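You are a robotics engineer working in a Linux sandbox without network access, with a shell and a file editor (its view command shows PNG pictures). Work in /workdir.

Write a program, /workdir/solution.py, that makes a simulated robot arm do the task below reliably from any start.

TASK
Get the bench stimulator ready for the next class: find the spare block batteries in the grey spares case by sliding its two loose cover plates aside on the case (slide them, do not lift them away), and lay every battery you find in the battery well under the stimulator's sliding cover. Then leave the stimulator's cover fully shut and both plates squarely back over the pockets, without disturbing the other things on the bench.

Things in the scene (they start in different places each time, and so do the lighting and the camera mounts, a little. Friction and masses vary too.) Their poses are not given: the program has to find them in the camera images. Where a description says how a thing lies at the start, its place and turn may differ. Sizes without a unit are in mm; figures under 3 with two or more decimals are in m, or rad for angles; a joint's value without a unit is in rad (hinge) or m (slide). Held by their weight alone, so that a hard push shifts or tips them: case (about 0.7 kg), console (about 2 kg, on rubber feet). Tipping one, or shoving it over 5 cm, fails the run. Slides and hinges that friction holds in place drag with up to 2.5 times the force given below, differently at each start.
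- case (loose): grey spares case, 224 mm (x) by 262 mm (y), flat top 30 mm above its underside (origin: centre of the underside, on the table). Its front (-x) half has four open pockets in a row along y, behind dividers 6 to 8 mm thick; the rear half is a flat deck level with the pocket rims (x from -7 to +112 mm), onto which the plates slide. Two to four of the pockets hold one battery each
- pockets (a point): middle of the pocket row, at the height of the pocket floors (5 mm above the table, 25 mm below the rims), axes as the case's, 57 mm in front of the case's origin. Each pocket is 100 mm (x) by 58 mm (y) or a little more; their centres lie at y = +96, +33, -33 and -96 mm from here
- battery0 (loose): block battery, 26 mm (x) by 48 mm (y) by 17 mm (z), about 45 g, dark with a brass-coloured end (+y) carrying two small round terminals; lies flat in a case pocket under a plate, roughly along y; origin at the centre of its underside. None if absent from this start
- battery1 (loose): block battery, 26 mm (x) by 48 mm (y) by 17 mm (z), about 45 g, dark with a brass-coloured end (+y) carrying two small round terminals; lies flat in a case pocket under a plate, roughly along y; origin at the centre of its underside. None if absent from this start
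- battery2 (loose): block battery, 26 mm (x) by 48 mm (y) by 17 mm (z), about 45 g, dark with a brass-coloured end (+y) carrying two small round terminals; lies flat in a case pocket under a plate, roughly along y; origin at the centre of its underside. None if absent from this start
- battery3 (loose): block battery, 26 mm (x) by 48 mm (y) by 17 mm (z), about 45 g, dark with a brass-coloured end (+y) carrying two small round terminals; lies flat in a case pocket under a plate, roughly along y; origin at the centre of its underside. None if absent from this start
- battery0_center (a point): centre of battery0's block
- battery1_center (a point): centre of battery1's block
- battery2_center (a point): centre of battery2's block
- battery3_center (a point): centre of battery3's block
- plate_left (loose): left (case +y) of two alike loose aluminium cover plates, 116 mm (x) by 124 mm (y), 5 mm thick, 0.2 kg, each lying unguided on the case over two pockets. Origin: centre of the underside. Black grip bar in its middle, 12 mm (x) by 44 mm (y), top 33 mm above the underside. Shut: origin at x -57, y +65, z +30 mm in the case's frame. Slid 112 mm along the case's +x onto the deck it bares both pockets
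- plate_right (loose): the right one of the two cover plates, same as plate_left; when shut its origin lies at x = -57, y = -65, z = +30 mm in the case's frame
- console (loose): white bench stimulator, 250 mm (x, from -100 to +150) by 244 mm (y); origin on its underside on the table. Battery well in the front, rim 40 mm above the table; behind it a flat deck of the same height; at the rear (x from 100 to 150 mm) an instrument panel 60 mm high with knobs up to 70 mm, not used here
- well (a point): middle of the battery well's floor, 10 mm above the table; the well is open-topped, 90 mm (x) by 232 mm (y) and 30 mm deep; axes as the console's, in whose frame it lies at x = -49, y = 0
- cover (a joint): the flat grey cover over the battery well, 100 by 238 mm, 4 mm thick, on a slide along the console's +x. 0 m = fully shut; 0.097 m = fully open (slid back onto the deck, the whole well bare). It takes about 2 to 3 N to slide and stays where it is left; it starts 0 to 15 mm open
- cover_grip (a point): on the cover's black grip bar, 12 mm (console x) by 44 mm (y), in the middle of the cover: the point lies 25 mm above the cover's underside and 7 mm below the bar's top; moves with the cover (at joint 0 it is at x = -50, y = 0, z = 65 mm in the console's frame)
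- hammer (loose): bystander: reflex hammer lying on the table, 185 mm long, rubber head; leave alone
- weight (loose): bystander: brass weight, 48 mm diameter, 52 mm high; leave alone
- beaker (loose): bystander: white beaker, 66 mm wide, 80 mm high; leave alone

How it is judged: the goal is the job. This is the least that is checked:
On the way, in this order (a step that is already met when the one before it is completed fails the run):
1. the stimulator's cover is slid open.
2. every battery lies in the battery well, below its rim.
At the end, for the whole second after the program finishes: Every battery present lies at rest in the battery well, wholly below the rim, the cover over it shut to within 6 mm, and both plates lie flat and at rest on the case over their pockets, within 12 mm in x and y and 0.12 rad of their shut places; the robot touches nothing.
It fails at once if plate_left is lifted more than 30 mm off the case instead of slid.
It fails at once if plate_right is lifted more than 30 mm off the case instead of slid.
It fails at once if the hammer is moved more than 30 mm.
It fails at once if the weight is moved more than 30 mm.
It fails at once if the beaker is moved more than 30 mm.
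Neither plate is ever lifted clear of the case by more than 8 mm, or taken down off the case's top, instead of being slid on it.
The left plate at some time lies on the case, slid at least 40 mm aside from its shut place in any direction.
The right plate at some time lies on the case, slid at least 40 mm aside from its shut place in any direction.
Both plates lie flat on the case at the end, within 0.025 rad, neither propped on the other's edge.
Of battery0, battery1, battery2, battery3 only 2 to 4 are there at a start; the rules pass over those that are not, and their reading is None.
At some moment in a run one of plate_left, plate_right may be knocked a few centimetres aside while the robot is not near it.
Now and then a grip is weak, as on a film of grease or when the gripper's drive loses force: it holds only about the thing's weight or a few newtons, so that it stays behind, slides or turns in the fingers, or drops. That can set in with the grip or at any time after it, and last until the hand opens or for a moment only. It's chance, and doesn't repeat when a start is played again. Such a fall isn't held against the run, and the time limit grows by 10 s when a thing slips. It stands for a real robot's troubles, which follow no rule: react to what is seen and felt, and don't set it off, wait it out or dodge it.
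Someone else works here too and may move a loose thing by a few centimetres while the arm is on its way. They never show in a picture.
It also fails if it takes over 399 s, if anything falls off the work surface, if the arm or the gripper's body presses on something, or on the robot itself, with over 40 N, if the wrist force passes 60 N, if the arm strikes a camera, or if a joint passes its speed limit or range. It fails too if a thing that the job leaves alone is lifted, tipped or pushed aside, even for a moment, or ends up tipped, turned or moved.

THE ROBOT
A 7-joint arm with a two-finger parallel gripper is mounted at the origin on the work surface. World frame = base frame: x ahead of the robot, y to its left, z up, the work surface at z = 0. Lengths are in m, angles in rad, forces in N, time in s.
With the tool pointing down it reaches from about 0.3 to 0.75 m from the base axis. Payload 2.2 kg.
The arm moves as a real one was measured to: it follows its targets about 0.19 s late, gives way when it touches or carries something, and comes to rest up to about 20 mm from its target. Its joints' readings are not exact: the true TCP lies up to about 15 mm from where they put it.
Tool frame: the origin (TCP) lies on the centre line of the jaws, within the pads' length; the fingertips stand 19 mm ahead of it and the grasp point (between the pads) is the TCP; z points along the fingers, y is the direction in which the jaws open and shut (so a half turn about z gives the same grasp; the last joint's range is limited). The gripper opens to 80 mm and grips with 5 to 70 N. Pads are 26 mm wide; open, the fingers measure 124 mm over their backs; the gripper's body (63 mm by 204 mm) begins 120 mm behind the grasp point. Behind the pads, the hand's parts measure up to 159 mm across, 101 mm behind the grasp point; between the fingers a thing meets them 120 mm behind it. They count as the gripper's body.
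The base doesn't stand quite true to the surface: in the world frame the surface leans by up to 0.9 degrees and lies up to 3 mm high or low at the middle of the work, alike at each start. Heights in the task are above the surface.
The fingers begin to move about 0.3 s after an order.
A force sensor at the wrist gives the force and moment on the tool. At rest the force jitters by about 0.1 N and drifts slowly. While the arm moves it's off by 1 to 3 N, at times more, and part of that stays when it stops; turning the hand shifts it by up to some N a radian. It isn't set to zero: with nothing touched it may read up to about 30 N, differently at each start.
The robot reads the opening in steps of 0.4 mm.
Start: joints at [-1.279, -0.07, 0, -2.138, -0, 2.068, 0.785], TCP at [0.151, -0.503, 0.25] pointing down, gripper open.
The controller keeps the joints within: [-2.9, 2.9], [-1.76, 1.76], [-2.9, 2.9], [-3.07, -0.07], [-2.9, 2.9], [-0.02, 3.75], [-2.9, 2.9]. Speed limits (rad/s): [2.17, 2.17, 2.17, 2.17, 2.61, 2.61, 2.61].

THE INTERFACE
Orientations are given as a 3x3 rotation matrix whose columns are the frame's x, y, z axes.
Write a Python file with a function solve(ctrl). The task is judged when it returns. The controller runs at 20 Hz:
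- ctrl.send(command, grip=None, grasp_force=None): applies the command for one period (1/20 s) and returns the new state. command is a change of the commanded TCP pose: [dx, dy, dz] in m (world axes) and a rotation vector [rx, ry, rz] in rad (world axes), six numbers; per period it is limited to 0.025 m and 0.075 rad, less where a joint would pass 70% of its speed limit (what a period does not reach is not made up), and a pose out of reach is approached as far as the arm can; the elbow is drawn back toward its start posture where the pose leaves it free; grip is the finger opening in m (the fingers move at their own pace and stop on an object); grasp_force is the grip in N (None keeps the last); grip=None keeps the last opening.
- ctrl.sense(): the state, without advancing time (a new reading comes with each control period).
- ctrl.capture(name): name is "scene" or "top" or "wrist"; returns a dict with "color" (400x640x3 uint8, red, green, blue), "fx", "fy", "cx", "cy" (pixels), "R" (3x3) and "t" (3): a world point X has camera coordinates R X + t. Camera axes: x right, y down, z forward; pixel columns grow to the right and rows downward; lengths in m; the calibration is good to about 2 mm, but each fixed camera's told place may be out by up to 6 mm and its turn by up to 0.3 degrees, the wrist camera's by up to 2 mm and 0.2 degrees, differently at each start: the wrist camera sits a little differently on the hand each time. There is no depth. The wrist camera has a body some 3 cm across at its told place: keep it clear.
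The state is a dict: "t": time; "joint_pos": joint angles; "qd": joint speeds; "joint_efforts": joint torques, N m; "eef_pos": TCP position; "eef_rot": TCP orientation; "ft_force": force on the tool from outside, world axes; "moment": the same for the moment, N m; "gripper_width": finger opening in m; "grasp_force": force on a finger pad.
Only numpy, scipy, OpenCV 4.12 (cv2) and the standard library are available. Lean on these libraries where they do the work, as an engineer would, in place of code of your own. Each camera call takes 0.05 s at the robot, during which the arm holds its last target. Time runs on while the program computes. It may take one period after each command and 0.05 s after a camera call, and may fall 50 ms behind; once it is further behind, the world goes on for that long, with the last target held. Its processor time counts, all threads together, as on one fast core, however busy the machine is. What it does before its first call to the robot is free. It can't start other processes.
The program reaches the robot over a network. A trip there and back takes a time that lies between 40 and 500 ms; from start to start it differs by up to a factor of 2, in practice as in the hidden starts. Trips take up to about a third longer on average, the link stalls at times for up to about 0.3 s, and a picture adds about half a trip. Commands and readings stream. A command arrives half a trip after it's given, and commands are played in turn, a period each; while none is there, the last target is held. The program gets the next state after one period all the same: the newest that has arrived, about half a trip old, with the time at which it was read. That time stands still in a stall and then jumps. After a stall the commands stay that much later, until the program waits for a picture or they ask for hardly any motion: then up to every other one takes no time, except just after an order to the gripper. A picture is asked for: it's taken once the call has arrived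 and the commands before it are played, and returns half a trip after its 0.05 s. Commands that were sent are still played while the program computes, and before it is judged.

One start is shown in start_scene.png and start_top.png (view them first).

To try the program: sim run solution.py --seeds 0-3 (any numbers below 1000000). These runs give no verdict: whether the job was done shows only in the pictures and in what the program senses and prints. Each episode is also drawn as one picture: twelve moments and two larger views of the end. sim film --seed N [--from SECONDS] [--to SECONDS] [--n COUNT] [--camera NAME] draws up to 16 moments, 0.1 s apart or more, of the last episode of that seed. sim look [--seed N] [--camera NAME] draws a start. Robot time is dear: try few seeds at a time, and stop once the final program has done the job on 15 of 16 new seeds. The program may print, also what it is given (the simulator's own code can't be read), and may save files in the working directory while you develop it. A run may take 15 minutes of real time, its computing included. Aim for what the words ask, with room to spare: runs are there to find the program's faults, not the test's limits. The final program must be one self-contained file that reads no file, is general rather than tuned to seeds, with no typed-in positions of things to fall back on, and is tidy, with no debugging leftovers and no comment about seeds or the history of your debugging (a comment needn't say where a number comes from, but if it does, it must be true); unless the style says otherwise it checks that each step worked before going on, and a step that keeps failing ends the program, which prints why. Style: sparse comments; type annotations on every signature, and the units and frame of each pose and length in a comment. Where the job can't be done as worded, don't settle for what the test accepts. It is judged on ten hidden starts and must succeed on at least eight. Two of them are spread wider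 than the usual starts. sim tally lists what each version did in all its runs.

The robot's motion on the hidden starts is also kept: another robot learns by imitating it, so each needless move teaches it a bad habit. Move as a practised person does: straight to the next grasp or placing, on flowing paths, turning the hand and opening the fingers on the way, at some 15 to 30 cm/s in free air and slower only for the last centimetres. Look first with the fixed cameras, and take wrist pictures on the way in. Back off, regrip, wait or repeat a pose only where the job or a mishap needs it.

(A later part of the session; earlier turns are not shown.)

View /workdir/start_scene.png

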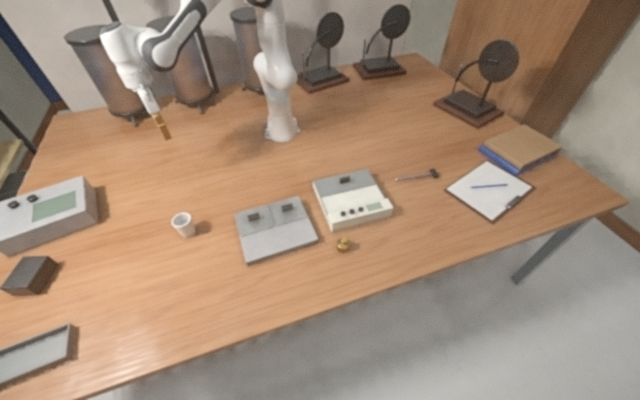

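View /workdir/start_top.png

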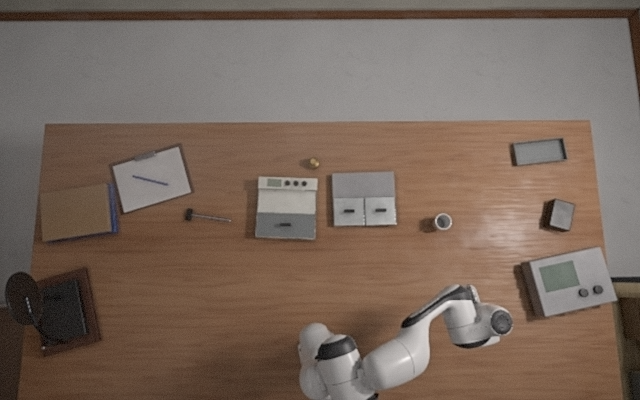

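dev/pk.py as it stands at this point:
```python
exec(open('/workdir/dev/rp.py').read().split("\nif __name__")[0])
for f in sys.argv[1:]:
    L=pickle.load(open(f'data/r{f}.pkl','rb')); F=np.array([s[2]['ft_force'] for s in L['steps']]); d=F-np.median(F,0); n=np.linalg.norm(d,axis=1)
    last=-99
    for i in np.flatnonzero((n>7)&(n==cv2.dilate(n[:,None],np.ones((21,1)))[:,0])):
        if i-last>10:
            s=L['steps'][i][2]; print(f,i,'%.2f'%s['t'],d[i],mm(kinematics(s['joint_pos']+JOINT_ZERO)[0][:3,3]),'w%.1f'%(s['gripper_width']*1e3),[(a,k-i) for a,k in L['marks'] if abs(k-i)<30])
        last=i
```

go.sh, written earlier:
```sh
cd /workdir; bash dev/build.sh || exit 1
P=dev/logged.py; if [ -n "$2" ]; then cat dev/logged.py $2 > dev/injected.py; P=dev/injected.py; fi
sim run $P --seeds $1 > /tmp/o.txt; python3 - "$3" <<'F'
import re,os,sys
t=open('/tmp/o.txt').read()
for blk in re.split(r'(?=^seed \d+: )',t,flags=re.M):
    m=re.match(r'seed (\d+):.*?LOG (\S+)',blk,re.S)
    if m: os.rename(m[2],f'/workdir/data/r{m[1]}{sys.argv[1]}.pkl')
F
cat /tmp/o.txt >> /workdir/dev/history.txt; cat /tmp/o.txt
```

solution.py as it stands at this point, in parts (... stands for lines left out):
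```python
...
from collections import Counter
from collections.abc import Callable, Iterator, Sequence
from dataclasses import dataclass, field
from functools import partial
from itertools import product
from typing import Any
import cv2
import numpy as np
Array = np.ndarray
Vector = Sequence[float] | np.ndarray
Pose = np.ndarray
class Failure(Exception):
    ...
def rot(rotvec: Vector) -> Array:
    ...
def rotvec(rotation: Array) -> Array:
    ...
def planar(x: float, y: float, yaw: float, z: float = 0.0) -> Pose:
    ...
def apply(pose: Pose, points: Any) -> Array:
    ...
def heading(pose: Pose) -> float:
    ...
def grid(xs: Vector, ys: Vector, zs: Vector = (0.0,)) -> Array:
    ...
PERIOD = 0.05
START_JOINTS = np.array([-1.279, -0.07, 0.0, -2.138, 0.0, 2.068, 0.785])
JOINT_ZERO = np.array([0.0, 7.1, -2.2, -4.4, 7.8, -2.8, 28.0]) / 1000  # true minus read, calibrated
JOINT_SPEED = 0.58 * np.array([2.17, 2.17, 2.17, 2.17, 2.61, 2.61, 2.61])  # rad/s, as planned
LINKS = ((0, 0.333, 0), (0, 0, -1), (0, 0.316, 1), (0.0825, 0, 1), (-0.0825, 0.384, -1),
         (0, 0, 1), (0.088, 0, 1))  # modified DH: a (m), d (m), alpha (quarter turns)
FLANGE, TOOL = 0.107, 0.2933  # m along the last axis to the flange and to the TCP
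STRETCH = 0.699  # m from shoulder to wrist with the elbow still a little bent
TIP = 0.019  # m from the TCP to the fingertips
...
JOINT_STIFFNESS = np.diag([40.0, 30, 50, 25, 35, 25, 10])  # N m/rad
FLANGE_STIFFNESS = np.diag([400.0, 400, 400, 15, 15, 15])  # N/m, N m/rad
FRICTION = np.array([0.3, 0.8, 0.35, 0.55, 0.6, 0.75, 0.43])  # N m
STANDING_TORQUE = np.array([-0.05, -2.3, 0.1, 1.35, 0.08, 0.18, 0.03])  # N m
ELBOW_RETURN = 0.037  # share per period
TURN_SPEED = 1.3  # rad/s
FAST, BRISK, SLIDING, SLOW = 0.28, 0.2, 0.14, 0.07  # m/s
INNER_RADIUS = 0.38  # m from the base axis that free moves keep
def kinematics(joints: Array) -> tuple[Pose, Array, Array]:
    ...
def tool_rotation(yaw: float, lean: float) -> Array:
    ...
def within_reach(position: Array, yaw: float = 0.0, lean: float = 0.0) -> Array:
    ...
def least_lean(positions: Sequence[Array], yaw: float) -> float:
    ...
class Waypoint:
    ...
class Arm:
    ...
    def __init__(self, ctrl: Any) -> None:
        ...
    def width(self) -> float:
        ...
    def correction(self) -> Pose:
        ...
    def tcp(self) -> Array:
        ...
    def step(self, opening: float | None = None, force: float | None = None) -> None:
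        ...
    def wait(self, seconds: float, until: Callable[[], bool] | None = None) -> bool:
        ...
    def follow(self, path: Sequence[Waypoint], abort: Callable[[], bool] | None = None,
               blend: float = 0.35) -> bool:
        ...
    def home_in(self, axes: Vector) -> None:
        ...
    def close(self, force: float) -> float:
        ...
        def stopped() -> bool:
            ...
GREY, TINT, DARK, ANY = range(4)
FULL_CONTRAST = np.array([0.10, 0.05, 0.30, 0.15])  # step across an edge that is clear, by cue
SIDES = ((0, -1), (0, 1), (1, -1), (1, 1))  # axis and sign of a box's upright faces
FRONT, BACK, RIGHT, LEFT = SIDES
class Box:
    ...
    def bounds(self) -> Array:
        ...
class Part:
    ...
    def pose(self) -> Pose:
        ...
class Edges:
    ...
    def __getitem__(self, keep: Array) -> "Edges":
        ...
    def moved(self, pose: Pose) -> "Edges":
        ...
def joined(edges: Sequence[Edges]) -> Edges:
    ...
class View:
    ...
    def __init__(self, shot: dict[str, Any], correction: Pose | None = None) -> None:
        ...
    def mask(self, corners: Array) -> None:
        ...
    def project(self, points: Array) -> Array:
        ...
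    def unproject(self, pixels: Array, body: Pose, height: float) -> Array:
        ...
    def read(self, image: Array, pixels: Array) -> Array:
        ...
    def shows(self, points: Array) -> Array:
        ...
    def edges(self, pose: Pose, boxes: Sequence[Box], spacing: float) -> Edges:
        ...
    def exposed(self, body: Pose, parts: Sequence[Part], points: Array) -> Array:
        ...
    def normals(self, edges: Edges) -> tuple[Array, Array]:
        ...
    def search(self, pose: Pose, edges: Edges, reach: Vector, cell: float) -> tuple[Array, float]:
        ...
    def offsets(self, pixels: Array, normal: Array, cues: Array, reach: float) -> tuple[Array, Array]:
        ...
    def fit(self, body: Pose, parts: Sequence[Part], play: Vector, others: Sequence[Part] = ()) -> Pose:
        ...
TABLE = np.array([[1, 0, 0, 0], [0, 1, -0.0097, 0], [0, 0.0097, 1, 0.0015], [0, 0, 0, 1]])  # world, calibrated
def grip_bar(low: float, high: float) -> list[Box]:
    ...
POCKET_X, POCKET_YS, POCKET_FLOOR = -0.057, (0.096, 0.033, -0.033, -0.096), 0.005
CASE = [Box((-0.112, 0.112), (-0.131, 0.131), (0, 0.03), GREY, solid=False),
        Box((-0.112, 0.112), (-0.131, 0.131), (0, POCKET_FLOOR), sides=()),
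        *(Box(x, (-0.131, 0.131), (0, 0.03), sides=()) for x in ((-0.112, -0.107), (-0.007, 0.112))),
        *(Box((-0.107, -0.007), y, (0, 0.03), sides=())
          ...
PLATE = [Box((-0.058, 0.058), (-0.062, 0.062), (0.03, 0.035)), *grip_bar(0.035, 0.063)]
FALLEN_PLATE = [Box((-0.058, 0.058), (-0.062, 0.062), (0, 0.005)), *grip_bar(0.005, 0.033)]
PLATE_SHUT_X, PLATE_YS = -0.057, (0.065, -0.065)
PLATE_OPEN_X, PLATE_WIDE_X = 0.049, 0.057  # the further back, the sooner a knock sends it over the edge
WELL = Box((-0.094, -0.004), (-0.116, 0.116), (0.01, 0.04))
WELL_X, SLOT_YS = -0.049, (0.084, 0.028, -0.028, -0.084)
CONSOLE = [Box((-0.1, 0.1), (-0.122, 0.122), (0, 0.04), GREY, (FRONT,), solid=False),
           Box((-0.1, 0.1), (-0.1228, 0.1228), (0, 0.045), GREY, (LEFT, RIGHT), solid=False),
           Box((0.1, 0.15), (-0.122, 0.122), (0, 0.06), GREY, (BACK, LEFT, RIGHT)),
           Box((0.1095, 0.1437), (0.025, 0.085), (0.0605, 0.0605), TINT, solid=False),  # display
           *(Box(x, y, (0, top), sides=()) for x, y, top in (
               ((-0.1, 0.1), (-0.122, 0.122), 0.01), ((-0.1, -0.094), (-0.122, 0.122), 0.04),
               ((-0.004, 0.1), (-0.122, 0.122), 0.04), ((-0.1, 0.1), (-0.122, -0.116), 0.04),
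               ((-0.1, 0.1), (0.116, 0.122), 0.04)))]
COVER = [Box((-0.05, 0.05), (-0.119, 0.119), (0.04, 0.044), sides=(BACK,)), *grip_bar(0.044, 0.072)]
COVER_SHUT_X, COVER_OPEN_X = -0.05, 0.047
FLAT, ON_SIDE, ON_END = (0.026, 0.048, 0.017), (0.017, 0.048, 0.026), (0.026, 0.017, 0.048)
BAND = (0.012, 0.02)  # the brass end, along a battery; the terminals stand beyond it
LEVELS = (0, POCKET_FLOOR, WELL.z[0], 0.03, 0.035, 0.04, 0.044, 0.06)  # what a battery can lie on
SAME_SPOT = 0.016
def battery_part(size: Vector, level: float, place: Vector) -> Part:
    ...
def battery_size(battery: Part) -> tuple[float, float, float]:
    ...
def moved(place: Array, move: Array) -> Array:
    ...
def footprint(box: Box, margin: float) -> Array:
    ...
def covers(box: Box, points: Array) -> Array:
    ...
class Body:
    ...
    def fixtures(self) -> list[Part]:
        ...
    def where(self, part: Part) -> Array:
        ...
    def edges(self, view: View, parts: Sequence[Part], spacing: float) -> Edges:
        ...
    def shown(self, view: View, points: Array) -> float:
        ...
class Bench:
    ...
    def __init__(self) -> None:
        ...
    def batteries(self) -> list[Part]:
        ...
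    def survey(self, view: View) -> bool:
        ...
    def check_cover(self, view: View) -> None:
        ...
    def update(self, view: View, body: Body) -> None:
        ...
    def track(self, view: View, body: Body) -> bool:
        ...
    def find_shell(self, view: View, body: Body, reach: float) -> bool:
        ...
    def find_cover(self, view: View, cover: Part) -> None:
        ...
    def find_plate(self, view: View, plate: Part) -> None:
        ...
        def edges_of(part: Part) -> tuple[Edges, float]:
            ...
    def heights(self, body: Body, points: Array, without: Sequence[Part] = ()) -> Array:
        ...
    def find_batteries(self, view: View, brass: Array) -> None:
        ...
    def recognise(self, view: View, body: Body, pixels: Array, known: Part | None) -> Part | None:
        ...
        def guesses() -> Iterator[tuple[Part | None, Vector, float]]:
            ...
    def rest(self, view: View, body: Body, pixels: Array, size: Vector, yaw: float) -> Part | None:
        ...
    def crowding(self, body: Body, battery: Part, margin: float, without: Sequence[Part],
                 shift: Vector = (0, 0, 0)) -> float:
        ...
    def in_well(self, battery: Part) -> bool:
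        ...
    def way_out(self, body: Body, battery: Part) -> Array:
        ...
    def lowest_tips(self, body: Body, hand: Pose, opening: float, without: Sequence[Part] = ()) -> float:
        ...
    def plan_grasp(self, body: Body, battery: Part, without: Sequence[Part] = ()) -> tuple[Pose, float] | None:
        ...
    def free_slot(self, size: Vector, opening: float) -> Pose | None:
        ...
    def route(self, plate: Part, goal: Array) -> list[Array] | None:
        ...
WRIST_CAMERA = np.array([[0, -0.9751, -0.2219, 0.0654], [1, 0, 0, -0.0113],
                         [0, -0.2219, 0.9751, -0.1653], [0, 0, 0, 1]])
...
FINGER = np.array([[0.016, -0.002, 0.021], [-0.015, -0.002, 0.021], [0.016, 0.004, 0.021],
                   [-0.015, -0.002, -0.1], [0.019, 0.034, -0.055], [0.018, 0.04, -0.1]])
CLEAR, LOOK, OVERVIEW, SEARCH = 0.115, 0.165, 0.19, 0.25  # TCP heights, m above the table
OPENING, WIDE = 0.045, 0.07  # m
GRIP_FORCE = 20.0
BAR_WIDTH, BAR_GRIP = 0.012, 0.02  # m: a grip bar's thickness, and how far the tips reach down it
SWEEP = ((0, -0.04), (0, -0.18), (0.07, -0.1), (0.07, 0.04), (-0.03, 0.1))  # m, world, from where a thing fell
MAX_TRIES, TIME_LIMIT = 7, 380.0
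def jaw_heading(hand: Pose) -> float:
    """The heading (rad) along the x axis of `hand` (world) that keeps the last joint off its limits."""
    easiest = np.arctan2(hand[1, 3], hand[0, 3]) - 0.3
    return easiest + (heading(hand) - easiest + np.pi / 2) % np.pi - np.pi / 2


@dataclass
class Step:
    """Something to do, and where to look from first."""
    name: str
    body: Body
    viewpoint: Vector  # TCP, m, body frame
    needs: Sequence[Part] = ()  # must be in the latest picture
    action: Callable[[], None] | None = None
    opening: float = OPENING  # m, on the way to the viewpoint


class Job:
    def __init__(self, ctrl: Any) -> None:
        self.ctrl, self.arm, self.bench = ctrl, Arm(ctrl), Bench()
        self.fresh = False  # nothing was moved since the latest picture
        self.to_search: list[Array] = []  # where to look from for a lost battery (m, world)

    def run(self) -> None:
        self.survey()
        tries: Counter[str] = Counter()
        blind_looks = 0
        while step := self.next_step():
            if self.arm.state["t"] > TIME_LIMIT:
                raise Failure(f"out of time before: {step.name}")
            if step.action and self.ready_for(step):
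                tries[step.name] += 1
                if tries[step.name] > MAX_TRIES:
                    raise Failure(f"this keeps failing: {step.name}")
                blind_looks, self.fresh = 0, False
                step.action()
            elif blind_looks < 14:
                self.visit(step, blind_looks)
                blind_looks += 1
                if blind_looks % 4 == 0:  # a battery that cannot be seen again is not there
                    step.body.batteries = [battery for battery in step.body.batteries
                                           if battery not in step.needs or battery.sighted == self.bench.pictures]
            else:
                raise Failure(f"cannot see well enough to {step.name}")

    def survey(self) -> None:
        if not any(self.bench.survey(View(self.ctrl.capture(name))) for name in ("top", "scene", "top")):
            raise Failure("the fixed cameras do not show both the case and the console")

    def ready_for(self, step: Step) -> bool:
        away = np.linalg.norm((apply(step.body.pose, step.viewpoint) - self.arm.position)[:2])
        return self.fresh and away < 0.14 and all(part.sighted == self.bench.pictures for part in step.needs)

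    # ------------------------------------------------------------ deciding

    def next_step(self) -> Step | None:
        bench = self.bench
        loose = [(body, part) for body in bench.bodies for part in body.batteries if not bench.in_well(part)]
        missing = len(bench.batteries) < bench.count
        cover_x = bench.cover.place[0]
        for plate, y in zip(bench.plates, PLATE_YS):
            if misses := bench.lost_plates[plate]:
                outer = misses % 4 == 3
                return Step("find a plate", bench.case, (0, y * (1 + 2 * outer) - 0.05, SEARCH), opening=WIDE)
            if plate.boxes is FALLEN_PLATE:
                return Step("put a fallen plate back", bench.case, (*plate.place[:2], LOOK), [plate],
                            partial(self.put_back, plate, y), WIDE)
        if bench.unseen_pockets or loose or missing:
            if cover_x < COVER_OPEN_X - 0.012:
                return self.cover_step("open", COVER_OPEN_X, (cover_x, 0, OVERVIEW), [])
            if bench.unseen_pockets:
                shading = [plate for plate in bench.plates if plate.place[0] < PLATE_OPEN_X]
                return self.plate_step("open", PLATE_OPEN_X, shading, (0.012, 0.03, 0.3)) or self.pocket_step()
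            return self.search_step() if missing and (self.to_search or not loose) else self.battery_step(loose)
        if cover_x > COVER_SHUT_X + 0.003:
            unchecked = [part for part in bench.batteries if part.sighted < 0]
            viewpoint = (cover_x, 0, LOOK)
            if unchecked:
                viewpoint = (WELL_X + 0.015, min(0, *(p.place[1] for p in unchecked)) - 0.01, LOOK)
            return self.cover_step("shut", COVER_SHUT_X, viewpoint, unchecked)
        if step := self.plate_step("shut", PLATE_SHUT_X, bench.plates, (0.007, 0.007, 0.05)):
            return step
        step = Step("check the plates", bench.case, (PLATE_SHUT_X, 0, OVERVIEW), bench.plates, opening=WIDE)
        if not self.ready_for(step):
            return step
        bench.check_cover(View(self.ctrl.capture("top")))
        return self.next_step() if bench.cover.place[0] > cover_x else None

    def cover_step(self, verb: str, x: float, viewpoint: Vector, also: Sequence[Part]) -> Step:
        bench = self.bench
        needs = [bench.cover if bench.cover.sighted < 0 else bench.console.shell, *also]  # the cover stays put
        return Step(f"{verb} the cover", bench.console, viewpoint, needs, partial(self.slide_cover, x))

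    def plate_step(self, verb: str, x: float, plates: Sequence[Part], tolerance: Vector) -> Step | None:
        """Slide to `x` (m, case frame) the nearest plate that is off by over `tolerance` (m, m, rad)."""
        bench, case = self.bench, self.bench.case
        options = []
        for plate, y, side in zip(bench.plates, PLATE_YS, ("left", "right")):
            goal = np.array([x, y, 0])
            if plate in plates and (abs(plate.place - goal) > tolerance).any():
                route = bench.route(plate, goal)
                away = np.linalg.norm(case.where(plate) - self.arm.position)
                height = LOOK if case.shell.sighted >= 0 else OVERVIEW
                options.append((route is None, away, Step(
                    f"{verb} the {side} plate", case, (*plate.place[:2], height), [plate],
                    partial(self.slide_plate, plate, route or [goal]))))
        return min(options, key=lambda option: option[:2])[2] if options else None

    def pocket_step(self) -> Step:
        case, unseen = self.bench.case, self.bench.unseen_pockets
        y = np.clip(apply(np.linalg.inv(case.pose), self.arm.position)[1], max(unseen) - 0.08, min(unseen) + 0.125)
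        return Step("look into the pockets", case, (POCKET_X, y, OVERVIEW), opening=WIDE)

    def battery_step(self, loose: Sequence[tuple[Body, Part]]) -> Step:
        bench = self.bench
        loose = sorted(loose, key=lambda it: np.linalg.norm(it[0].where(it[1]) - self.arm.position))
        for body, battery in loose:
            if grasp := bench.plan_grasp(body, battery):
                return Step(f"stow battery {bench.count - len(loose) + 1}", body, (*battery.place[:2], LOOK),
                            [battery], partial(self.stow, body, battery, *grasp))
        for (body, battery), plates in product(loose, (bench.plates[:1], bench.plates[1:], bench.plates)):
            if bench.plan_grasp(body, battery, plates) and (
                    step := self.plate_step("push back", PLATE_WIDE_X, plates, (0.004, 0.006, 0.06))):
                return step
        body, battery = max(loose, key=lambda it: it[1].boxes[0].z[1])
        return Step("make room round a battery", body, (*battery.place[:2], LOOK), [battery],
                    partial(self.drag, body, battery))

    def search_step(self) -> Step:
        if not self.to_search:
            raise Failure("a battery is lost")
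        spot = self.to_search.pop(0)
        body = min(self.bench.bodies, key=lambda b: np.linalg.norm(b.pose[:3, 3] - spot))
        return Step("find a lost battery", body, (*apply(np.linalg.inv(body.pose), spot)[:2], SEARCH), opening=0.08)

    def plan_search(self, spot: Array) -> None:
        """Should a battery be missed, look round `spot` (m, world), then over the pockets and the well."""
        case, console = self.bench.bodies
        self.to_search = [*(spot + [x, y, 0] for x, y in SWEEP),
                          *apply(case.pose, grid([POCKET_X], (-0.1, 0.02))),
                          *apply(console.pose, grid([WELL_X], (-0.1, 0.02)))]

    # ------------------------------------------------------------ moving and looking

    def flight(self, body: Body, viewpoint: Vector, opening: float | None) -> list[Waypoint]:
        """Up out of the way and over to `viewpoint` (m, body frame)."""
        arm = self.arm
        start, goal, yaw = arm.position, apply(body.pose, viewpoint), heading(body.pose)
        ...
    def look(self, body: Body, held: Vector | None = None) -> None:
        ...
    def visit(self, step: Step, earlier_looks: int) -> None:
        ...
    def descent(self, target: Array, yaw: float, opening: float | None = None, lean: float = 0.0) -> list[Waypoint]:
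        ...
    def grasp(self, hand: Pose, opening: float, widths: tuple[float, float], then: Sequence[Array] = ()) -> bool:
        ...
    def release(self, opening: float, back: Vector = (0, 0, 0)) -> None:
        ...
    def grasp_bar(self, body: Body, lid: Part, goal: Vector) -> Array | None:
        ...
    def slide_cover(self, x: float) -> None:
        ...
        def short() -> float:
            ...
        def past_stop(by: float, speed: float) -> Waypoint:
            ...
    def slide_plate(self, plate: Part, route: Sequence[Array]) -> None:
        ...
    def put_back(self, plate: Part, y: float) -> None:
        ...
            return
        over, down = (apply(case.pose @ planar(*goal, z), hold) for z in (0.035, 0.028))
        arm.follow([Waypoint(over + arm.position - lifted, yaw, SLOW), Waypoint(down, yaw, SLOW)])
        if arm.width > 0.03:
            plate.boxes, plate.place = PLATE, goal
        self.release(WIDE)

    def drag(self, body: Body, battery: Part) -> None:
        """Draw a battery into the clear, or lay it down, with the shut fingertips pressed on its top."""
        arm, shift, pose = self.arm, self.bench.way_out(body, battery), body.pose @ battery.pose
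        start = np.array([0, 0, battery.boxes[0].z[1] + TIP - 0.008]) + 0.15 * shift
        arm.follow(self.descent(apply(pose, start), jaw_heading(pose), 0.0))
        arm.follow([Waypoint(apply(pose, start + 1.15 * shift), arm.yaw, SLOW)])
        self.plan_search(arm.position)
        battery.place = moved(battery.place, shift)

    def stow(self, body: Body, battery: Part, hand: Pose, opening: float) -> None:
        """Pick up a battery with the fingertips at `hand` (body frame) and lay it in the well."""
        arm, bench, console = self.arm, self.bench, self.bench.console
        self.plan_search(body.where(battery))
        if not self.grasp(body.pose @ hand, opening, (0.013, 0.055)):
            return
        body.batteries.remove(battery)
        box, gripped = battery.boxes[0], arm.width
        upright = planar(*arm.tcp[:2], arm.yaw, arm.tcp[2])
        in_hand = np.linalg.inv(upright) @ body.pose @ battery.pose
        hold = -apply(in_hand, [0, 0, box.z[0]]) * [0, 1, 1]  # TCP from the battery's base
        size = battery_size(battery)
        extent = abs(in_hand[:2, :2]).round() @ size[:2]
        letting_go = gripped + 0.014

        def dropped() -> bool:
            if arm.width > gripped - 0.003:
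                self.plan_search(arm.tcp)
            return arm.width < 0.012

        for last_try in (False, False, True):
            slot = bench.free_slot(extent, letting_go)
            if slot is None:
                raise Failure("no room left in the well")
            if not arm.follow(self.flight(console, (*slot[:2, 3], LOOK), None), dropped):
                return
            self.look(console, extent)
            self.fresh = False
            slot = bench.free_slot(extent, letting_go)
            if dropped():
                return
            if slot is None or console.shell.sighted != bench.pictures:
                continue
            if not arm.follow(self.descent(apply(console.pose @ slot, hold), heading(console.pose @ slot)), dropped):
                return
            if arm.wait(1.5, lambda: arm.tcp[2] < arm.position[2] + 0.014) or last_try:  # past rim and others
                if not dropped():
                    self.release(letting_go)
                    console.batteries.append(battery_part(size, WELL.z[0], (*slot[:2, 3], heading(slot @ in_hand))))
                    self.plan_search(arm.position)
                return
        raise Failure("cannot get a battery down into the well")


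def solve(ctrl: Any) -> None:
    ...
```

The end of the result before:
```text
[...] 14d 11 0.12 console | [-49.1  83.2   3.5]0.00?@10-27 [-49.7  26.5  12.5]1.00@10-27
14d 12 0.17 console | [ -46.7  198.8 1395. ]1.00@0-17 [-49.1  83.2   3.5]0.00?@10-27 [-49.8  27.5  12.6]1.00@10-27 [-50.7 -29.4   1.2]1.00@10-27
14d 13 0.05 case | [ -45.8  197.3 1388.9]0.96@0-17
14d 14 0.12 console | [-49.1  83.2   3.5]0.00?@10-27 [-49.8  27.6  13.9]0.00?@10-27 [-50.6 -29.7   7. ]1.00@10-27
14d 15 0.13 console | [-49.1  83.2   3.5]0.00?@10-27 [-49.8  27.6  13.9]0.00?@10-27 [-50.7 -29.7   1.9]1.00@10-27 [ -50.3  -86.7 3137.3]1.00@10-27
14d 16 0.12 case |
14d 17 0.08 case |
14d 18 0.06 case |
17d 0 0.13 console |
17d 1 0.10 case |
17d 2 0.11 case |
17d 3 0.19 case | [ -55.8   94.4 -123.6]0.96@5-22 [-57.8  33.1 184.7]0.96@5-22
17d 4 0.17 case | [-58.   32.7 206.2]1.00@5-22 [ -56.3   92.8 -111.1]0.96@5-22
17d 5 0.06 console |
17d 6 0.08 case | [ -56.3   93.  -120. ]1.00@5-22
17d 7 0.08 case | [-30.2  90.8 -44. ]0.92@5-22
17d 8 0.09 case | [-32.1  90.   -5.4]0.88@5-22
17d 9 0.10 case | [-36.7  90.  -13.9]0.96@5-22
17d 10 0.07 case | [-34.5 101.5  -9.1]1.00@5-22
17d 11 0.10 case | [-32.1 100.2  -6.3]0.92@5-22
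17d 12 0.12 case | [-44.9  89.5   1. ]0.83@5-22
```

```bash
cd /workdir && export OMP_NUM_THREADS=1 && python3 - <<'E'
exec(open('dev/ed.py').read())
sub(J,'''        self.to_search: list[Array] = []  # where to look from for a lost battery (m, world)
''','''        self.last_had = np.zeros(3)  # where a battery was last handled (m, world)
        self.searches = 0  # looks spent on a lost battery since then
''')
sub(J,"missing and (self.to_search or not loose)","missing and (self.searches < 2 or not loose)")
between(J,"    def search_step(","    # ------------------------------------------------------------ moving",'''    def search_step(self) -> Step:
        """Look for a lost battery where it was last had, then all along the way it is carried."""
        bench = self.bench
        ends = sorted((apply(body.pose, [WELL_X, 0, 0]) for body in bench.bodies), key=lambda end: end[1])
        spots = [self.last_had - [0, 0.04, 0], self.last_had - [0, 0.16, 0],
                 *np.linspace(ends[0] - [0, 0.22, 0], ends[1] + [0, 0.08, 0], 8)]
        if self.searches >= len(spots):
            raise Failure("a battery is lost")
        spot = spots[self.searches]
        self.searches += 1
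        body = min(bench.bodies, key=lambda b: np.linalg.norm(b.pose[:3, 3] - spot))
        return Step("find a lost battery", body, (*apply(np.linalg.inv(body.pose), spot)[:2], SEARCH), opening=0.08)

''')
t=open(J).read()
import re
t=re.sub(r"SWEEP = .*\n","",t); open(J,'w').write(t)
sub(J,'''        self.plan_search(arm.position)
        battery.place = moved(battery.place, shift)
''','')
sub(J,'''        start = np.array([0, 0, battery''','''        self.take_in_hand(body, battery)
        start = np.array([0, 0, battery''')
sub(J,'''    def drag(self''','''    def take_in_hand(self, body: Body, battery: Part) -> None:
        """From here on the battery counts as missing until it is laid down or seen again."""
        body.batteries.remove(battery)
        self.last_had, self.searches = body.where(battery), 0

    def drag(self''')
sub(J,"        self.plan_search(body.where(battery))\n","        self.take_in_hand(body, battery)\n")
sub(J,"            return\n        body.batteries.remove(battery)\n","            return\n")
sub(J,"                self.plan_search(arm.tcp)\n","                self.last_had = arm.tcp\n")
sub(J,"                    self.plan_search(arm.position)\n","")
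E
cat > /tmp/short.py <<'E'
import sys,re
for l in sys.stdin:
    l=re.sub(r'\]\[ *[-\d.]+ +[-\d.]+ +([-\d.]+) *\]',r' y\1]',l.rstrip()); print(re.sub(r' +',' ',l)[:250])
E
cp /tmp/short.py dev/short.py; bash dev/go.sh 16-18 dev/inj_drop.py d | python3 dev/short.py; python3 dev/pk.py 16d 17d 18d
```

```text
seed 16: ran (86.48 s, 1.02 s of it while the program computed)
 peaks (forces smoothed over 0.04 s; joint_speed as a share of its limit): {'wrist_N': 28.21, 'joint_speed': 0.54}; upsets: ['console was moved 20 mm at 2.9 s']
 printed:
 3.8 look0 console [478.6 133.4 3.5 y102.]1.00 [-48.4 0. 0. ]0.83 |
 5.8 grasp err[ 0.4 -0.5 1.7] w10.3 F[ 4.8 -1.7 8.2] True
 7.7 release err[-4.6 -0.5 0.3] w10.3 F[ 0.2 -1.7 7.6]
 10.2 look1 case [ 511.3 -289.5 0.8 y-48.8]1.00 [-53.1 64. -9.6]0.98 [-54.1 -64.2 -16.9]1.00 |
 12.2 grasp err[0. 0.1 1.2] w9.9 F[ 5.2 -0.8 6.5] True
 13.8 release err[-0.8 0.3 3.2] w9.9 F[ 4.9 -0.8 7. ]
 15.6 look2 case [ 511.3 -290. 0.8 y-48.7]1.00 [49. 65. 0.]0.98? [-54. -62.9 3.1]0.98 |
 17.4 grasp err[-0.3 -0.4 -0.2] w11.0 F[ 4.2 -0.5 6.2] True
 19.0 release err[-1. 0.8 3.2] w10.3 F[ 4.8 -0.5 7.1]
 20.6 look3 case [ 511.2 -290.1 0.9 y-48.9]1.00 [47.3 65.8 -1.6]1.00 [ 49. -65. 0.]0.98? | [-63.3 95.7 176.2]1.00@5-22 [-54.9 -95.6 63.8]1.00@5-22 [-58.9 -32. 63. ]0.96@5-22
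 22.7 grasp err[-2.1 -0.4 0.7] w23.7 F[ 5.3 -1.1 6.1] True
 DROP after 14 steps
 26.0 look4 case [ 511.1 -289.8 0.9 y-49.1]1.00 [47.4 65.7 -2.8]0.99 [ 47.3 -64.9 4.1]1.00 | [-60.6 96.1 -4.9]1.00@5-22 [-54.7 -95.6 61.8]1.00@5-22
 27.4 look5 case [ 511.3 -290.3 1. y-49.1]1.00 [47.3 66.5 0.9]1.00 [ 47.2 -65.7 2.6]1.00 | [-60.6 96.1 -4.9]1.00?@5-22 [-54.9 -95.5 58.7]1.00@5-22
 29.6 grasp err[-3. 1.6 -0.1] w24.1 F[ 5.4 -0.8 6. ] True
 33.0 look6 console [478.4 133.3 3.5 y101.9]0.86 [47. 0. 0.]0.83? |
 34.7 release err[-1.1 -1.6 1.2] w24.1 F[ 5.2 -1.3 7.6]
 36.5 look7 console [478.1 133.2 3.6 y102.1]1.00 [47. 0. 0.]0.83? | [-50.1 81.7 -1.1]1.00@10-27
 37.7 look8 console [478.3 133.1 3.6 y102.4]1.00 [48.8 0. 0. ]0.93 | [-50.1 81.7 -1.1]1.00?@10-27
 40.9 look9 case [ 511.3 -290.3 1. y-49.1]0.37? [47.3 66.5 0.9]1.00? [ 47.2 -65.7 2.6]1.00? |
 42.4 look10 case [ 511.1 -290.9 1. y-49.1]1.00 [47.3 66.5 0.9]1.00? [ 47. -65.8 4.8]1.00 |
 43.5 look11 case [ 511.3 -290.8 1.1 y-49.2]1.00 [47.1 66.7 1.3]1.00 [ 47.2 -66. 1. ]0.97 |
 44.6 look12 case [ 511.1 -290.2 1.1 y-49.4]1.00 [47.3 65.8 -1.7]1.00 [ 47.2 -66. 1. ]0.97? | [-59.8 93.4 342.3]0.67@5-22
 47.8 release err[ 3.4 -0.8 10.2] w0.4 F[ 5.3 -0.4 13.5]
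 47.8 grasp err[ 3.4 -0.8 10.2] w0.4 F[ 5.3 -0.4 13.5] False
 49.7 look13 case [ 511.1 -289.7 1.2 y-49.6]1.00 [47.3 65.7 -2.6]1.00 [ 47.2 -65.1 5.7]1.00 | [ -82.5 112.6 4720. ]1.00@5-22 [ -37.1 94.7 -116.8]1.00@5-22
 52.6 grasp err[-1.1 1.1 1.3] w29.0 F[ 5.5 -1.8 5.9] True
 56.1 look14 console [479.5 133.2 3.6 y102.8]0.45 [48.8 0. 0. ]0.93? | [-50.1 81.7 -1.1]1.00?@10-27 [ -60.2 -67.5 1698.8]1.00@10-27 [ -42.7 -153.1 66.3]0.92@0-17
 59.0 release err[16.8 0.7 24.9] w0.4 F[ 0.7 -0.1 25.9]
 59.0 grasp err[16.8 0.7 24.9] w0.4 F[ 0.7 -0.1 25.9] False
 60.8 look15 console [479.5 133.2 3.6 y102.8]0.39? [48.8 0. 0. ]0.93? | [-50.1 81.7 -1.1]1.00?@10-27 [ -60.1 -67.8 1696.8]1.00@10-27 [ -33.4 -152.6 6.1]0.92@0-17
 63.8 release err[16.5 0.5 24.9] w0.4 F[ 0.5 -1.2 25.7]
 63.8 grasp err[16.5 0.5 24.9] w0.4 F[ 0.5 -1.2 25.7] False
 65.6 look16 console [479.5 133.2 3.6 y102.8]0.39? [48.8 0. 0. ]0.93? | [-50.1 81.7 -1.1]1.00?@10-27 [ -60.1 -67.8 1695.6]1.00@10-27 [ -23.7 -152.5 -7.9]1.00@0-17
 68.6 release err[16.4 0.6 25. ] w0.4 F[ 0.5 -0.5 25.9]
 68.6 grasp err[16.4 0.6 25. ] w0.4 F[ 0.5 -0.5 25.9] False
 70.5 look17 console [479.5 133.2 3.6 y102.8]0.39? [48.8 0. 0. ]0.93? | [-50.1 81.7 -1.1]1.00?@10-27 [ -60.1 -67.7 1692. ]1.00@10-27 [ -14.9 -154.5 -48.3]0.96@0-17
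 73.4 release err[16.5 0.1 24.9] w0.4 F[ 0.7 -0.5 25.1]
 73.4 grasp err[16.5 0.1 24.9] w0.4 F[ 0.7 -0.5 25.1] False
 75.2 look18 console [479.5 133.2 3.6 y102.8]0.38? [48.8 0. 0. ]0.93? | [-50.1 81.7 -1.1]1.00?@10-27 [ -60.1 -67.8 1691.2]1.00@10-27 [ -6.1 -156.7 -54.9]0.96@0-17
 78.2 release err[16.4 0.1 25. ] w0.4 F[ 1. -0.7 25.1]
 78.2 grasp err[16.4 0.1 25. ] w0.4 F[ 1. -0.7 25.1] False
 80.0 look19 console [479.5 133.2 3.6 y102.8]0.36? [48.8 0. 0. ]0.93? | [-50.1 81.7 -1.1]1.00?@10-27 [ -60. -67.8 1695.6]1.00@10-27 [ 2.5 -158.7 -78.4]0.96@0-17
 83.0 release err[16.4 0.1 25.1] w0.4 F[ 0.3 -0.8 25.3]
 83.0 grasp err[16.4 0.1 25.1] w0.4 F[ 0.3 -0.8 25.3] False
 84.9 look20 console [479.5 133.2 3.6 y102.8]0.35? [48.8 0. 0. ]0.93? | [-50.1 81.7 -1.1]1.00?@10-27 [ -59.9 -67.7 1694.1]1.00@10-27 [ 10.5 -160.4 -150.1]0.96@0-17
 Stopped: this keeps failing: stow battery 3
 LOG /workdir/data/run_20365_1799223189.pkl
seed 17: ran (73.78 s, 0.47 s of it while the program computed)
 peaks (forces smoothed over 0.04 s; joint_speed as a share of its limit): {'wrist_N': 8.08, 'joint_speed': 0.41}; upsets: ['plate_right knocked at 40.3 s']
 printed:
 3.8 look0 console [ 422.4 -282.4 0.6 y28.7]1.00 [-44.6 0. 0. ]0.92 |
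 5.9 grasp err[-0.3 -0.6 1.2] w10.3 F[12.4 1.5 -4.6] True
 7.9 release err[-4.7 0. 0.2] w10.3 F[ 7.6 1.8 -3.4]
 10.4 look1 case [564.3 78.6 2.4 y-43.7]0.98 [-60.1 65.5 -16.3]0.97 [-53.2 -63.6 6.2]0.97 |
 12.5 grasp err[ 0.3 -0.6 0.8] w11.0 F[13.1 1.6 -2.9] True
 14.0 release err[-2.7 -0.3 3.2] w10.3 F[12.1 1.3 -3. ]
 16.1 look2 case [564.2 79.8 2.4 y-43.7]1.00 [-60.3 64.5 -12.6]1.00 [ 49. -65. 0.]0.97? |
 18.1 grasp err[ 0.7 -0.1 0.7] w10.3 F[12.5 1.8 -4.3] True
 19.8 release err[-1.7 0.2 5.3] w9.9 F[12.2 1.3 -2.1]
 21.6 look3 case [563.5 80. 2.4 y-44.]1.00 [49.5 65.2 -4. ]1.00 [ 49. -65. 0.]0.97? | [ -55.6 94.6 -161. ]1.00@5-22 [-58.1 33. 208. ]0.92@5-22
 23.9 grasp err[-0.1 0.6 1.8] w23.7 F[12.8 1.5 -3.9] True
 DROP after 9 steps
 27.2 look4 case [562.8 79.6 2.6 y-44.3]1.00 [50.3 65.8 -2.7]1.00 [ 50.2 -66.6 -4.1]1.00 | [-57.1 33.4 265.3]0.92@5-22 [ -63.8 97.8 2810. ]1.00@5-22
 29.7 grasp err[-0.5 0.6 1.2] w24.4 F[12.8 1.3 -4. ] True
 32.6 look5 console [ 421.9 -281.5 0.5 y28.7]0.95 [47. 0. 0.]0.92? |
 34.4 release err[-3. 2.1 1.1] w24.1 F[12.6 1.5 -4.4]
 37.3 look6 case [563.1 79.4 2.6 y-44.2]1.00 [50. 66. -2.5]1.00 [ 50.2 -66.6 -4.1]1.00? | [ -64.3 97.5 2805. ]1.00@5-22
 39.4 grasp err[-0.1 -0.6 0.9] w24.4 F[12.8 1.6 -3.8] True
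 DROP after 4 steps
 42.9 look7 case [562.3 79.3 2.7 y-44.5]1.00 [50.6 66.3 -4.1]0.99 [ 50.2 -66.6 -4.1]1.00? | [ -59.8 95.7 2875.9]0.92@5-22
 45.3 grasp err[ 0.3 -0.1 1.1] w23.7 F[12.8 1.5 -4. ] True
 48.6 look8 console [ 421.9 -282.2 0.5 y28.5]1.00 [47.3 0. 0. ]0.91 | [-52.4 87.9 -77. ]1.00@10-27
 50.4 release err[-2.8 2.4 0.8] w23.7 F[13. 1.4 -4.5]
 52.1 look9 console [ 422.2 -282.5 0.5 y28.7]1.00 [47.3 0. 0. ]0.91? | [-52.4 87.7 -76.3]1.00@10-27 [ -52.3 30.6 3120.3]1.00@10-27
 54.3 grasp err[-1.3 2.1 0.4] w11.0 F[12.8 0. -5.8] True
 56.4 release err[ 5.8 -0.2 -0.2] w10.3 F[19.6 2. -8.6]
 59.1 look10 case [562.6 79. 2.8 y-44.7]1.00 [50.6 66.3 -4.1]0.99? [ -6.5 -60.7 -31.7]0.97 |
 61.4 grasp err[ 0.8 -0.4 1. ] w11.0 F[13.9 1.4 -3.3] True
 63.5 release err[ 6.2 -0.3 2.9] w10.3 F[13.4 1.5 -3.7]
 65.5 look11 case [562.3 80. 2.8 y-44.9]0.97 [50.6 65.6 -1.2]1.00 [-57. -65. 0.]0.97? |
 67.6 grasp err[ 1.5 0.7 -0.3] w10.3 F[12.6 1.6 -4.7] True
 70.1 release err[5.8 2.6 2.7] w10.3 F[13.2 1.6 -3.6]
 71.8 look12 case [563.4 80. 2.9 y-44.7]1.00 [-56.3 65.1 -3. ]1.00 [-56.2 -66.2 -1. ]1.00 |
 Done: the batteries are in the well, the cover and both plates are shut.
 LOG /workdir/data/run_20367_1799223168.pkl
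seed 18: ran (109.57 s, 1.07 s of it while the program computed)
 peaks (forces smoothed over 0.04 s; joint_speed as a share of its limit): {'wrist_N': 13.91, 'joint_speed': 0.48}; upsets: ['console was moved 35 mm at 4.5 s', 'plate_left knocked at 7.8 s']
 printed:
 5.1 look0 console [618.8 279. 5. y19.4]1.00 [-38.6 0. 0. ]0.96 |
 7.3 grasp err[-0.9 -1.3 -1.3] w10.3 F[-6.2 -9.4 -0.2] True
 9.3 release err[-5.2 0.1 0.4] w10.6 F[-11.3 -10.1 2.1]
 11.6 look1 case [ 675.7 -108.3 0.5 y-132.3]0.98 [-69.3 53. 64.8]0.98 [-54.4 -71.9 62.9]1.00 |
 14.0 grasp err[ 1.8 -0.2 0.9] w10.3 F[-5.2 -9.5 0.6] True
 15.7 release err[-4.8 1.2 3.4] w10.3 F[-4.4 -9.2 2.3]
 17.8 look2 case [ 675.6 -108.3 0.5 y-132.]0.98 [49. 65. 0.]0.98? [-54. -70.5 63.8]0.98 |
 19.8 grasp err[ 1.2 -0.2 -0.2] w10.3 F[-5.4 -9.1 0.9] True
 21.4 release err[-3.8 0.8 3.3] w10.3 F[-5.3 -9.7 2.5]
 23.3 look3 case [ 674.5 -109.1 0.6 y-132.]1.00 [49.8 65.4 -3.3]1.00 [ 49. -65. 0.]0.98? | [ -53.9 96.1 -172. ]1.00@5-22 [-54.3 34.5 196.7]1.00@5-22 [-56. -96.3 -73.7]1.00@5-22 [-63.8 -33.6 63.4]0.96@5-22
 25.4 grasp err[0. 0.2 0.3] w24.1 F[-4.9 -9.2 0.9] True
 DROP after 35 steps
 28.5 look4 console [618.9 279.5 5.1 y19.4]0.87 [47. 0. 0.]0.96? |
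 30.3 look5 console [618.5 278.4 5.1 y19.4]1.00 [49. 0. 0.]1.00 |
 31.8 look6 console [618.7 277.7 5.1 y19.4]1.00 [49. 0. 0.]1.00? |
 34.4 grasp err[-3. 0. 0.3] w24.4 F[-5.2 -9.6 1.2] True
 37.3 look7 console [618.9 276.7 5.2 y19.4]0.94 [49. 0. 0.]1.00? |
 41.5 look8 console [618.8 276.4 5.2 y19.5]0.94 [49. 0. 0.]1.00? |
 45.7 look9 console [618.8 276.3 5.3 y19.5]0.94 [49. 0. 0.]1.00? |
 48.8 release err[ 3.6 2.9 15.1] w24.1 F[ -5.5 -10. 7.5]
 50.8 look10 console [618.4 278.1 5.4 y19.6]1.00 [49.3 0. 0. ]1.00 | [-31.8 84.8 440.4]0.96@10-27 [-61.2 58.8 404.1]1.00@10-27
 53.6 look11 case [ 674.9 -109.6 0.7 y-131.6]1.00 [50.3 66.5 -0.5]1.00 [ 49.4 -64. 0.5]0.93 | [-55.8 -95.2 -58.1]1.00@5-22 [-64.1 -29.3 55.7]0.96@5-22
 55.6 grasp err[-0.4 0.1 0.5] w24.1 F[-5.2 -9.5 1.3] True
 DROP after 1 steps
 58.8 look12 case [ 674.9 -109.7 0.7 y-131.3]1.00 [50.1 66.7 -1.8]1.00 [ 49. -63.8 -1.8]0.98 | [-55.5 -94.5 1. ]1.00@5-22 [-64.6 -32.2 40.9]1.00@5-22
 61.2 grasp err[-0. -0.7 -0.1] w24.1 F[-5.4 -9.4 0.6] True
 64.4 look13 console [618.8 278.4 5.3 y19.7]1.00 [48.7 0. 0. ]1.00 | [-31.7 84.9 429.9]1.00@10-27 [-61.3 58.9 396.2]1.00@10-27
 66.2 release err[ 0.1 0.3 -0.3] w24.1 F[-5. -9.4 0.3]
 69.2 look14 case [ 674.9 -109.9 0.8 y-130.9]1.00 [50.2 66.8 -1.7]1.00 [ 49.1 -57.1 3.6]0.92 | [-64.3 -31.8 70.6]1.00@5-22
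 71.2 grasp err[-0.6 -0.3 0. ] w24.1 F[-4.9 -9.5 0.7] True
 DROP after 13 steps
 75.0 look15 case [ 674.5 -109.3 0.8 y-130.7]1.00 [50. 66. -6.4]1.00 [ 49.1 -57.1 3.6]0.92? | [ -82.3 33.7 3138.9]1.00@5-22
 77.1 drag err[-9.7 6. 8.4] w0.4 F[-5.9 -9.5 5.9]
 79.1 look16 case [ 674.6 -109.3 0.9 y-130.7]0.99 [50.1 66. -3.8]1.00 [ 48.9 -58.1 -0.6]0.93 | [ -69.8 28. 3149.6]1.00@5-22
 81.4 grasp err[ 0.5 -0.5 0.3] w23.7 F[-5.2 -9.2 0.6] True
 83.9 look17 console [618.9 278.4 5.3 y19.6]1.00 [48.7 0. 0. ]1.00 | [-31.7 84.9 429.9]1.00?@10-27 [-61.3 58.9 396.2]1.00?@10-27 [-48.2 -28. -12.5]1.00@10-27
 85.4 release err[-0.1 0.1 -0.3] w23.7 F[-5.1 -9.2 0.3]
 87.2 look18 console [618.7 278.5 5.3 y19.5]1.00 [48.7 0. 0. ]1.00 | [-31.7 84.9 429.9]1.00?@10-27 [-61.3 58.9 396.2]1.00?@10-27 [-48.1 -28.5 -13.6]1.00@10-27 [ -48.5 -83.4 -3138. ]1.00@10-27
 89.7 grasp err[-1.7 -0.4 -0.6] w10.6 F[-6.3 -8.7 -0.5] True
 92.1 release err[ 6.7 0. -0.5] w10.3 F[-0. -9.5 -1.5]
 94.7 look19 case [ 674.6 -108.4 0.9 y-131.1]1.00 [50.2 65.4 -0.8]0.98 [ 49.6 -58.7 -9.9]0.85 |
 96.7 grasp err[ 2.2 -0.2 -1.3] w10.6 F[-5.1 -9.3 0.2] True
 99.2 release err[ 8. -1.8 2.4] w10.3 F[-4.8 -9.8 1.7]
 101.2 look20 case [ 675.3 -108.5 1. y-131.3]1.00 [-55.1 58. 5. ]0.85 [ 49.2 -64.8 5.9]0.97 |
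 103.2 grasp err[ 1.7 -1.6 -1.4] w11.0 F[-3.6 -9.5 0.4] True
 105.8 release err[ 8. -2.9 2.4] w10.3 F[-4.6 -9.5 1.7]
 107.4 look21 case [ 675.5 -108.6 1.1 y-131.]0.99 [-55.5 65. -3.2]1.00 [-55.6 -65.2 -4.5]0.98 |
 Done: the batteries are in the well, the cover and both plates are shut.
 LOG /workdir/data/run_20364_1799223242.pkl
seed 16 drawn, picture: /workdir/pics/film_49_16.png
seed 17 drawn, picture: /workdir/pics/film_49_17.png
seed 18 drawn, picture: /workdir/pics/film_49_18.png
3 run
16d 814 46.48 [-2.2  1.2 10.6] [ 462.3 -192.4   40. ] w45.0 [('release', np.int64(28)), ('grasp', np.int64(28))]
16d 841 47.82 [-0.   0.5  7.3] [ 464.7 -193.4   40.9] w0.4 [('release', np.int64(1)), ('grasp', np.int64(1))]
16d 944 53.48 [ 1.8 -2.3 -7.4] [ 434.9 -175.9   74.5] w29.0 [('grasp', np.int64(-17))]
16d 956 54.09 [ 1.3 -3.3 -9.1] [433.5 -58.2 132.8] w31.2 [('grasp', np.int64(-29))]
16d 1017 57.54 [-12.2   0.6  37.4] [453.9 -25.2  47.6] w45.0 []
16d 1037 58.54 [-7.2  0.1 23.6] [470.5 -22.8  48.9] w2.5 [('release', np.int64(10)), ('grasp', np.int64(10))]
16d 1050 59.17 [-7.4  0.7 22.7] [468.4 -23.4  48.5] w8.1 [('release', np.int64(-3)), ('grasp', np.int64(-3))]
16d 1104 62.36 [-9.5  0.6 31.2] [462.1 -22.5  48.4] w45.0 []
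16d 1125 63.40 [-6.8 -0.5 21.4] [478.9 -21.7  49. ] w1.4 [('release', np.int64(9)), ('grasp', np.int64(9))]
16d 1137 64.00 [-7.5 -0.1 22.1] [477.5 -21.9  48.6] w8.1 [('release', np.int64(-3)), ('grasp', np.int64(-3))]
16d 1191 67.19 [-6.1 -0.5 22.5] [471.6 -20.8  48.9] w45.0 []
16d 1211 68.19 [-7.2  0.1 22.8] [489.1 -20.4  49.1] w2.8 [('release', np.int64(10)), ('grasp', np.int64(10))]
16d 1224 68.85 [-7.5  0.4 22.5] [486.5 -20.8  48.5] w9.6 [('release', np.int64(-3)), ('grasp', np.int64(-3))]
16d 1286 72.37 [-6.5 -0.5 17.3] [483.9 -22.4  48.9] w45.0 [('release', np.int64(22)), ('grasp', np.int64(22))]
16d 1298 72.96 [-6.2  0.2 20.9] [498.1 -22.1  49.1] w2.8 [('release', np.int64(10)), ('grasp', np.int64(10))]
16d 1311 73.61 [-7.4  0.3 21.8] [495.7 -22.3  48.5] w8.8 [('release', np.int64(-3)), ('grasp', np.int64(-3))]
16d 1365 76.76 [-14.3   0.3  39.9] [490.5 -23.3  47.7] w45.0 []
16d 1385 77.76 [-6.4 -0.1 22.6] [506.6 -23.4  49. ] w2.1 [('release', np.int64(10)), ('grasp', np.int64(10))]
16d 1398 78.41 [-7.8  0.2 22.3] [504.4 -23.6  48.5] w9.6 [('release', np.int64(-3)), ('grasp', np.int64(-3))]
16d 1452 81.53 [-12.   -0.6  34.7] [499.3 -24.2  47.8] w45.0 []
16d 1474 82.61 [-7.1  0.4 21.5] [515.6 -24.5  49.1] w2.5 [('release', np.int64(9)), ('grasp', np.int64(9))]
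16d 1488 83.33 [-6.7  0.5 21.1] [512.9 -24.6  48.5] w11.3 [('release', np.int64(-5)), ('grasp', np.int64(-5))]
17d 975 55.95 [ 7.9  2.3 -6.7] [ 372.4 -282.9   71.7] w10.3 [('release', np.int64(9))]
18d 149 9.10 [-6.8 -0.6  3.2] [666.6 278.1  75.1] w10.6 [('release', np.int64(4))]
18d 646 38.51 [-2.6 -0.2 22. ] [569.  359.1  53.4] w24.1 []
18d 683 40.38 [-1.  -0.7 10.3] [572.1 361.2  53.5] w24.1 []
18d 719 42.78 [ 0.2 -0.2 13. ] [570.3 360.   52.8] w24.4 []
18d 753 44.48 [-0.6 -0.3  7.4] [571.9 360.8  53.6] w24.1 []
18d 793 47.03 [-1.9 -0.5 26.8] [568.9 359.2  52.7] w24.4 []
18d 835 49.16 [ 1.4 -0.4  9. ] [572.2 360.8  50.8] w35.0 [('release', np.int64(-6))]
18d 1307 76.85 [-2.2  0.2  9.5] [599.2 -67.2  42.3] w0.4 [('drag', np.int64(6))]
18d 1547 90.71 [ 6.7 -3.2  0.4] [654.5 278.4  75.4] w10.6 [('grasp', np.int64(-19)), ('release', np.int64(28))]
```

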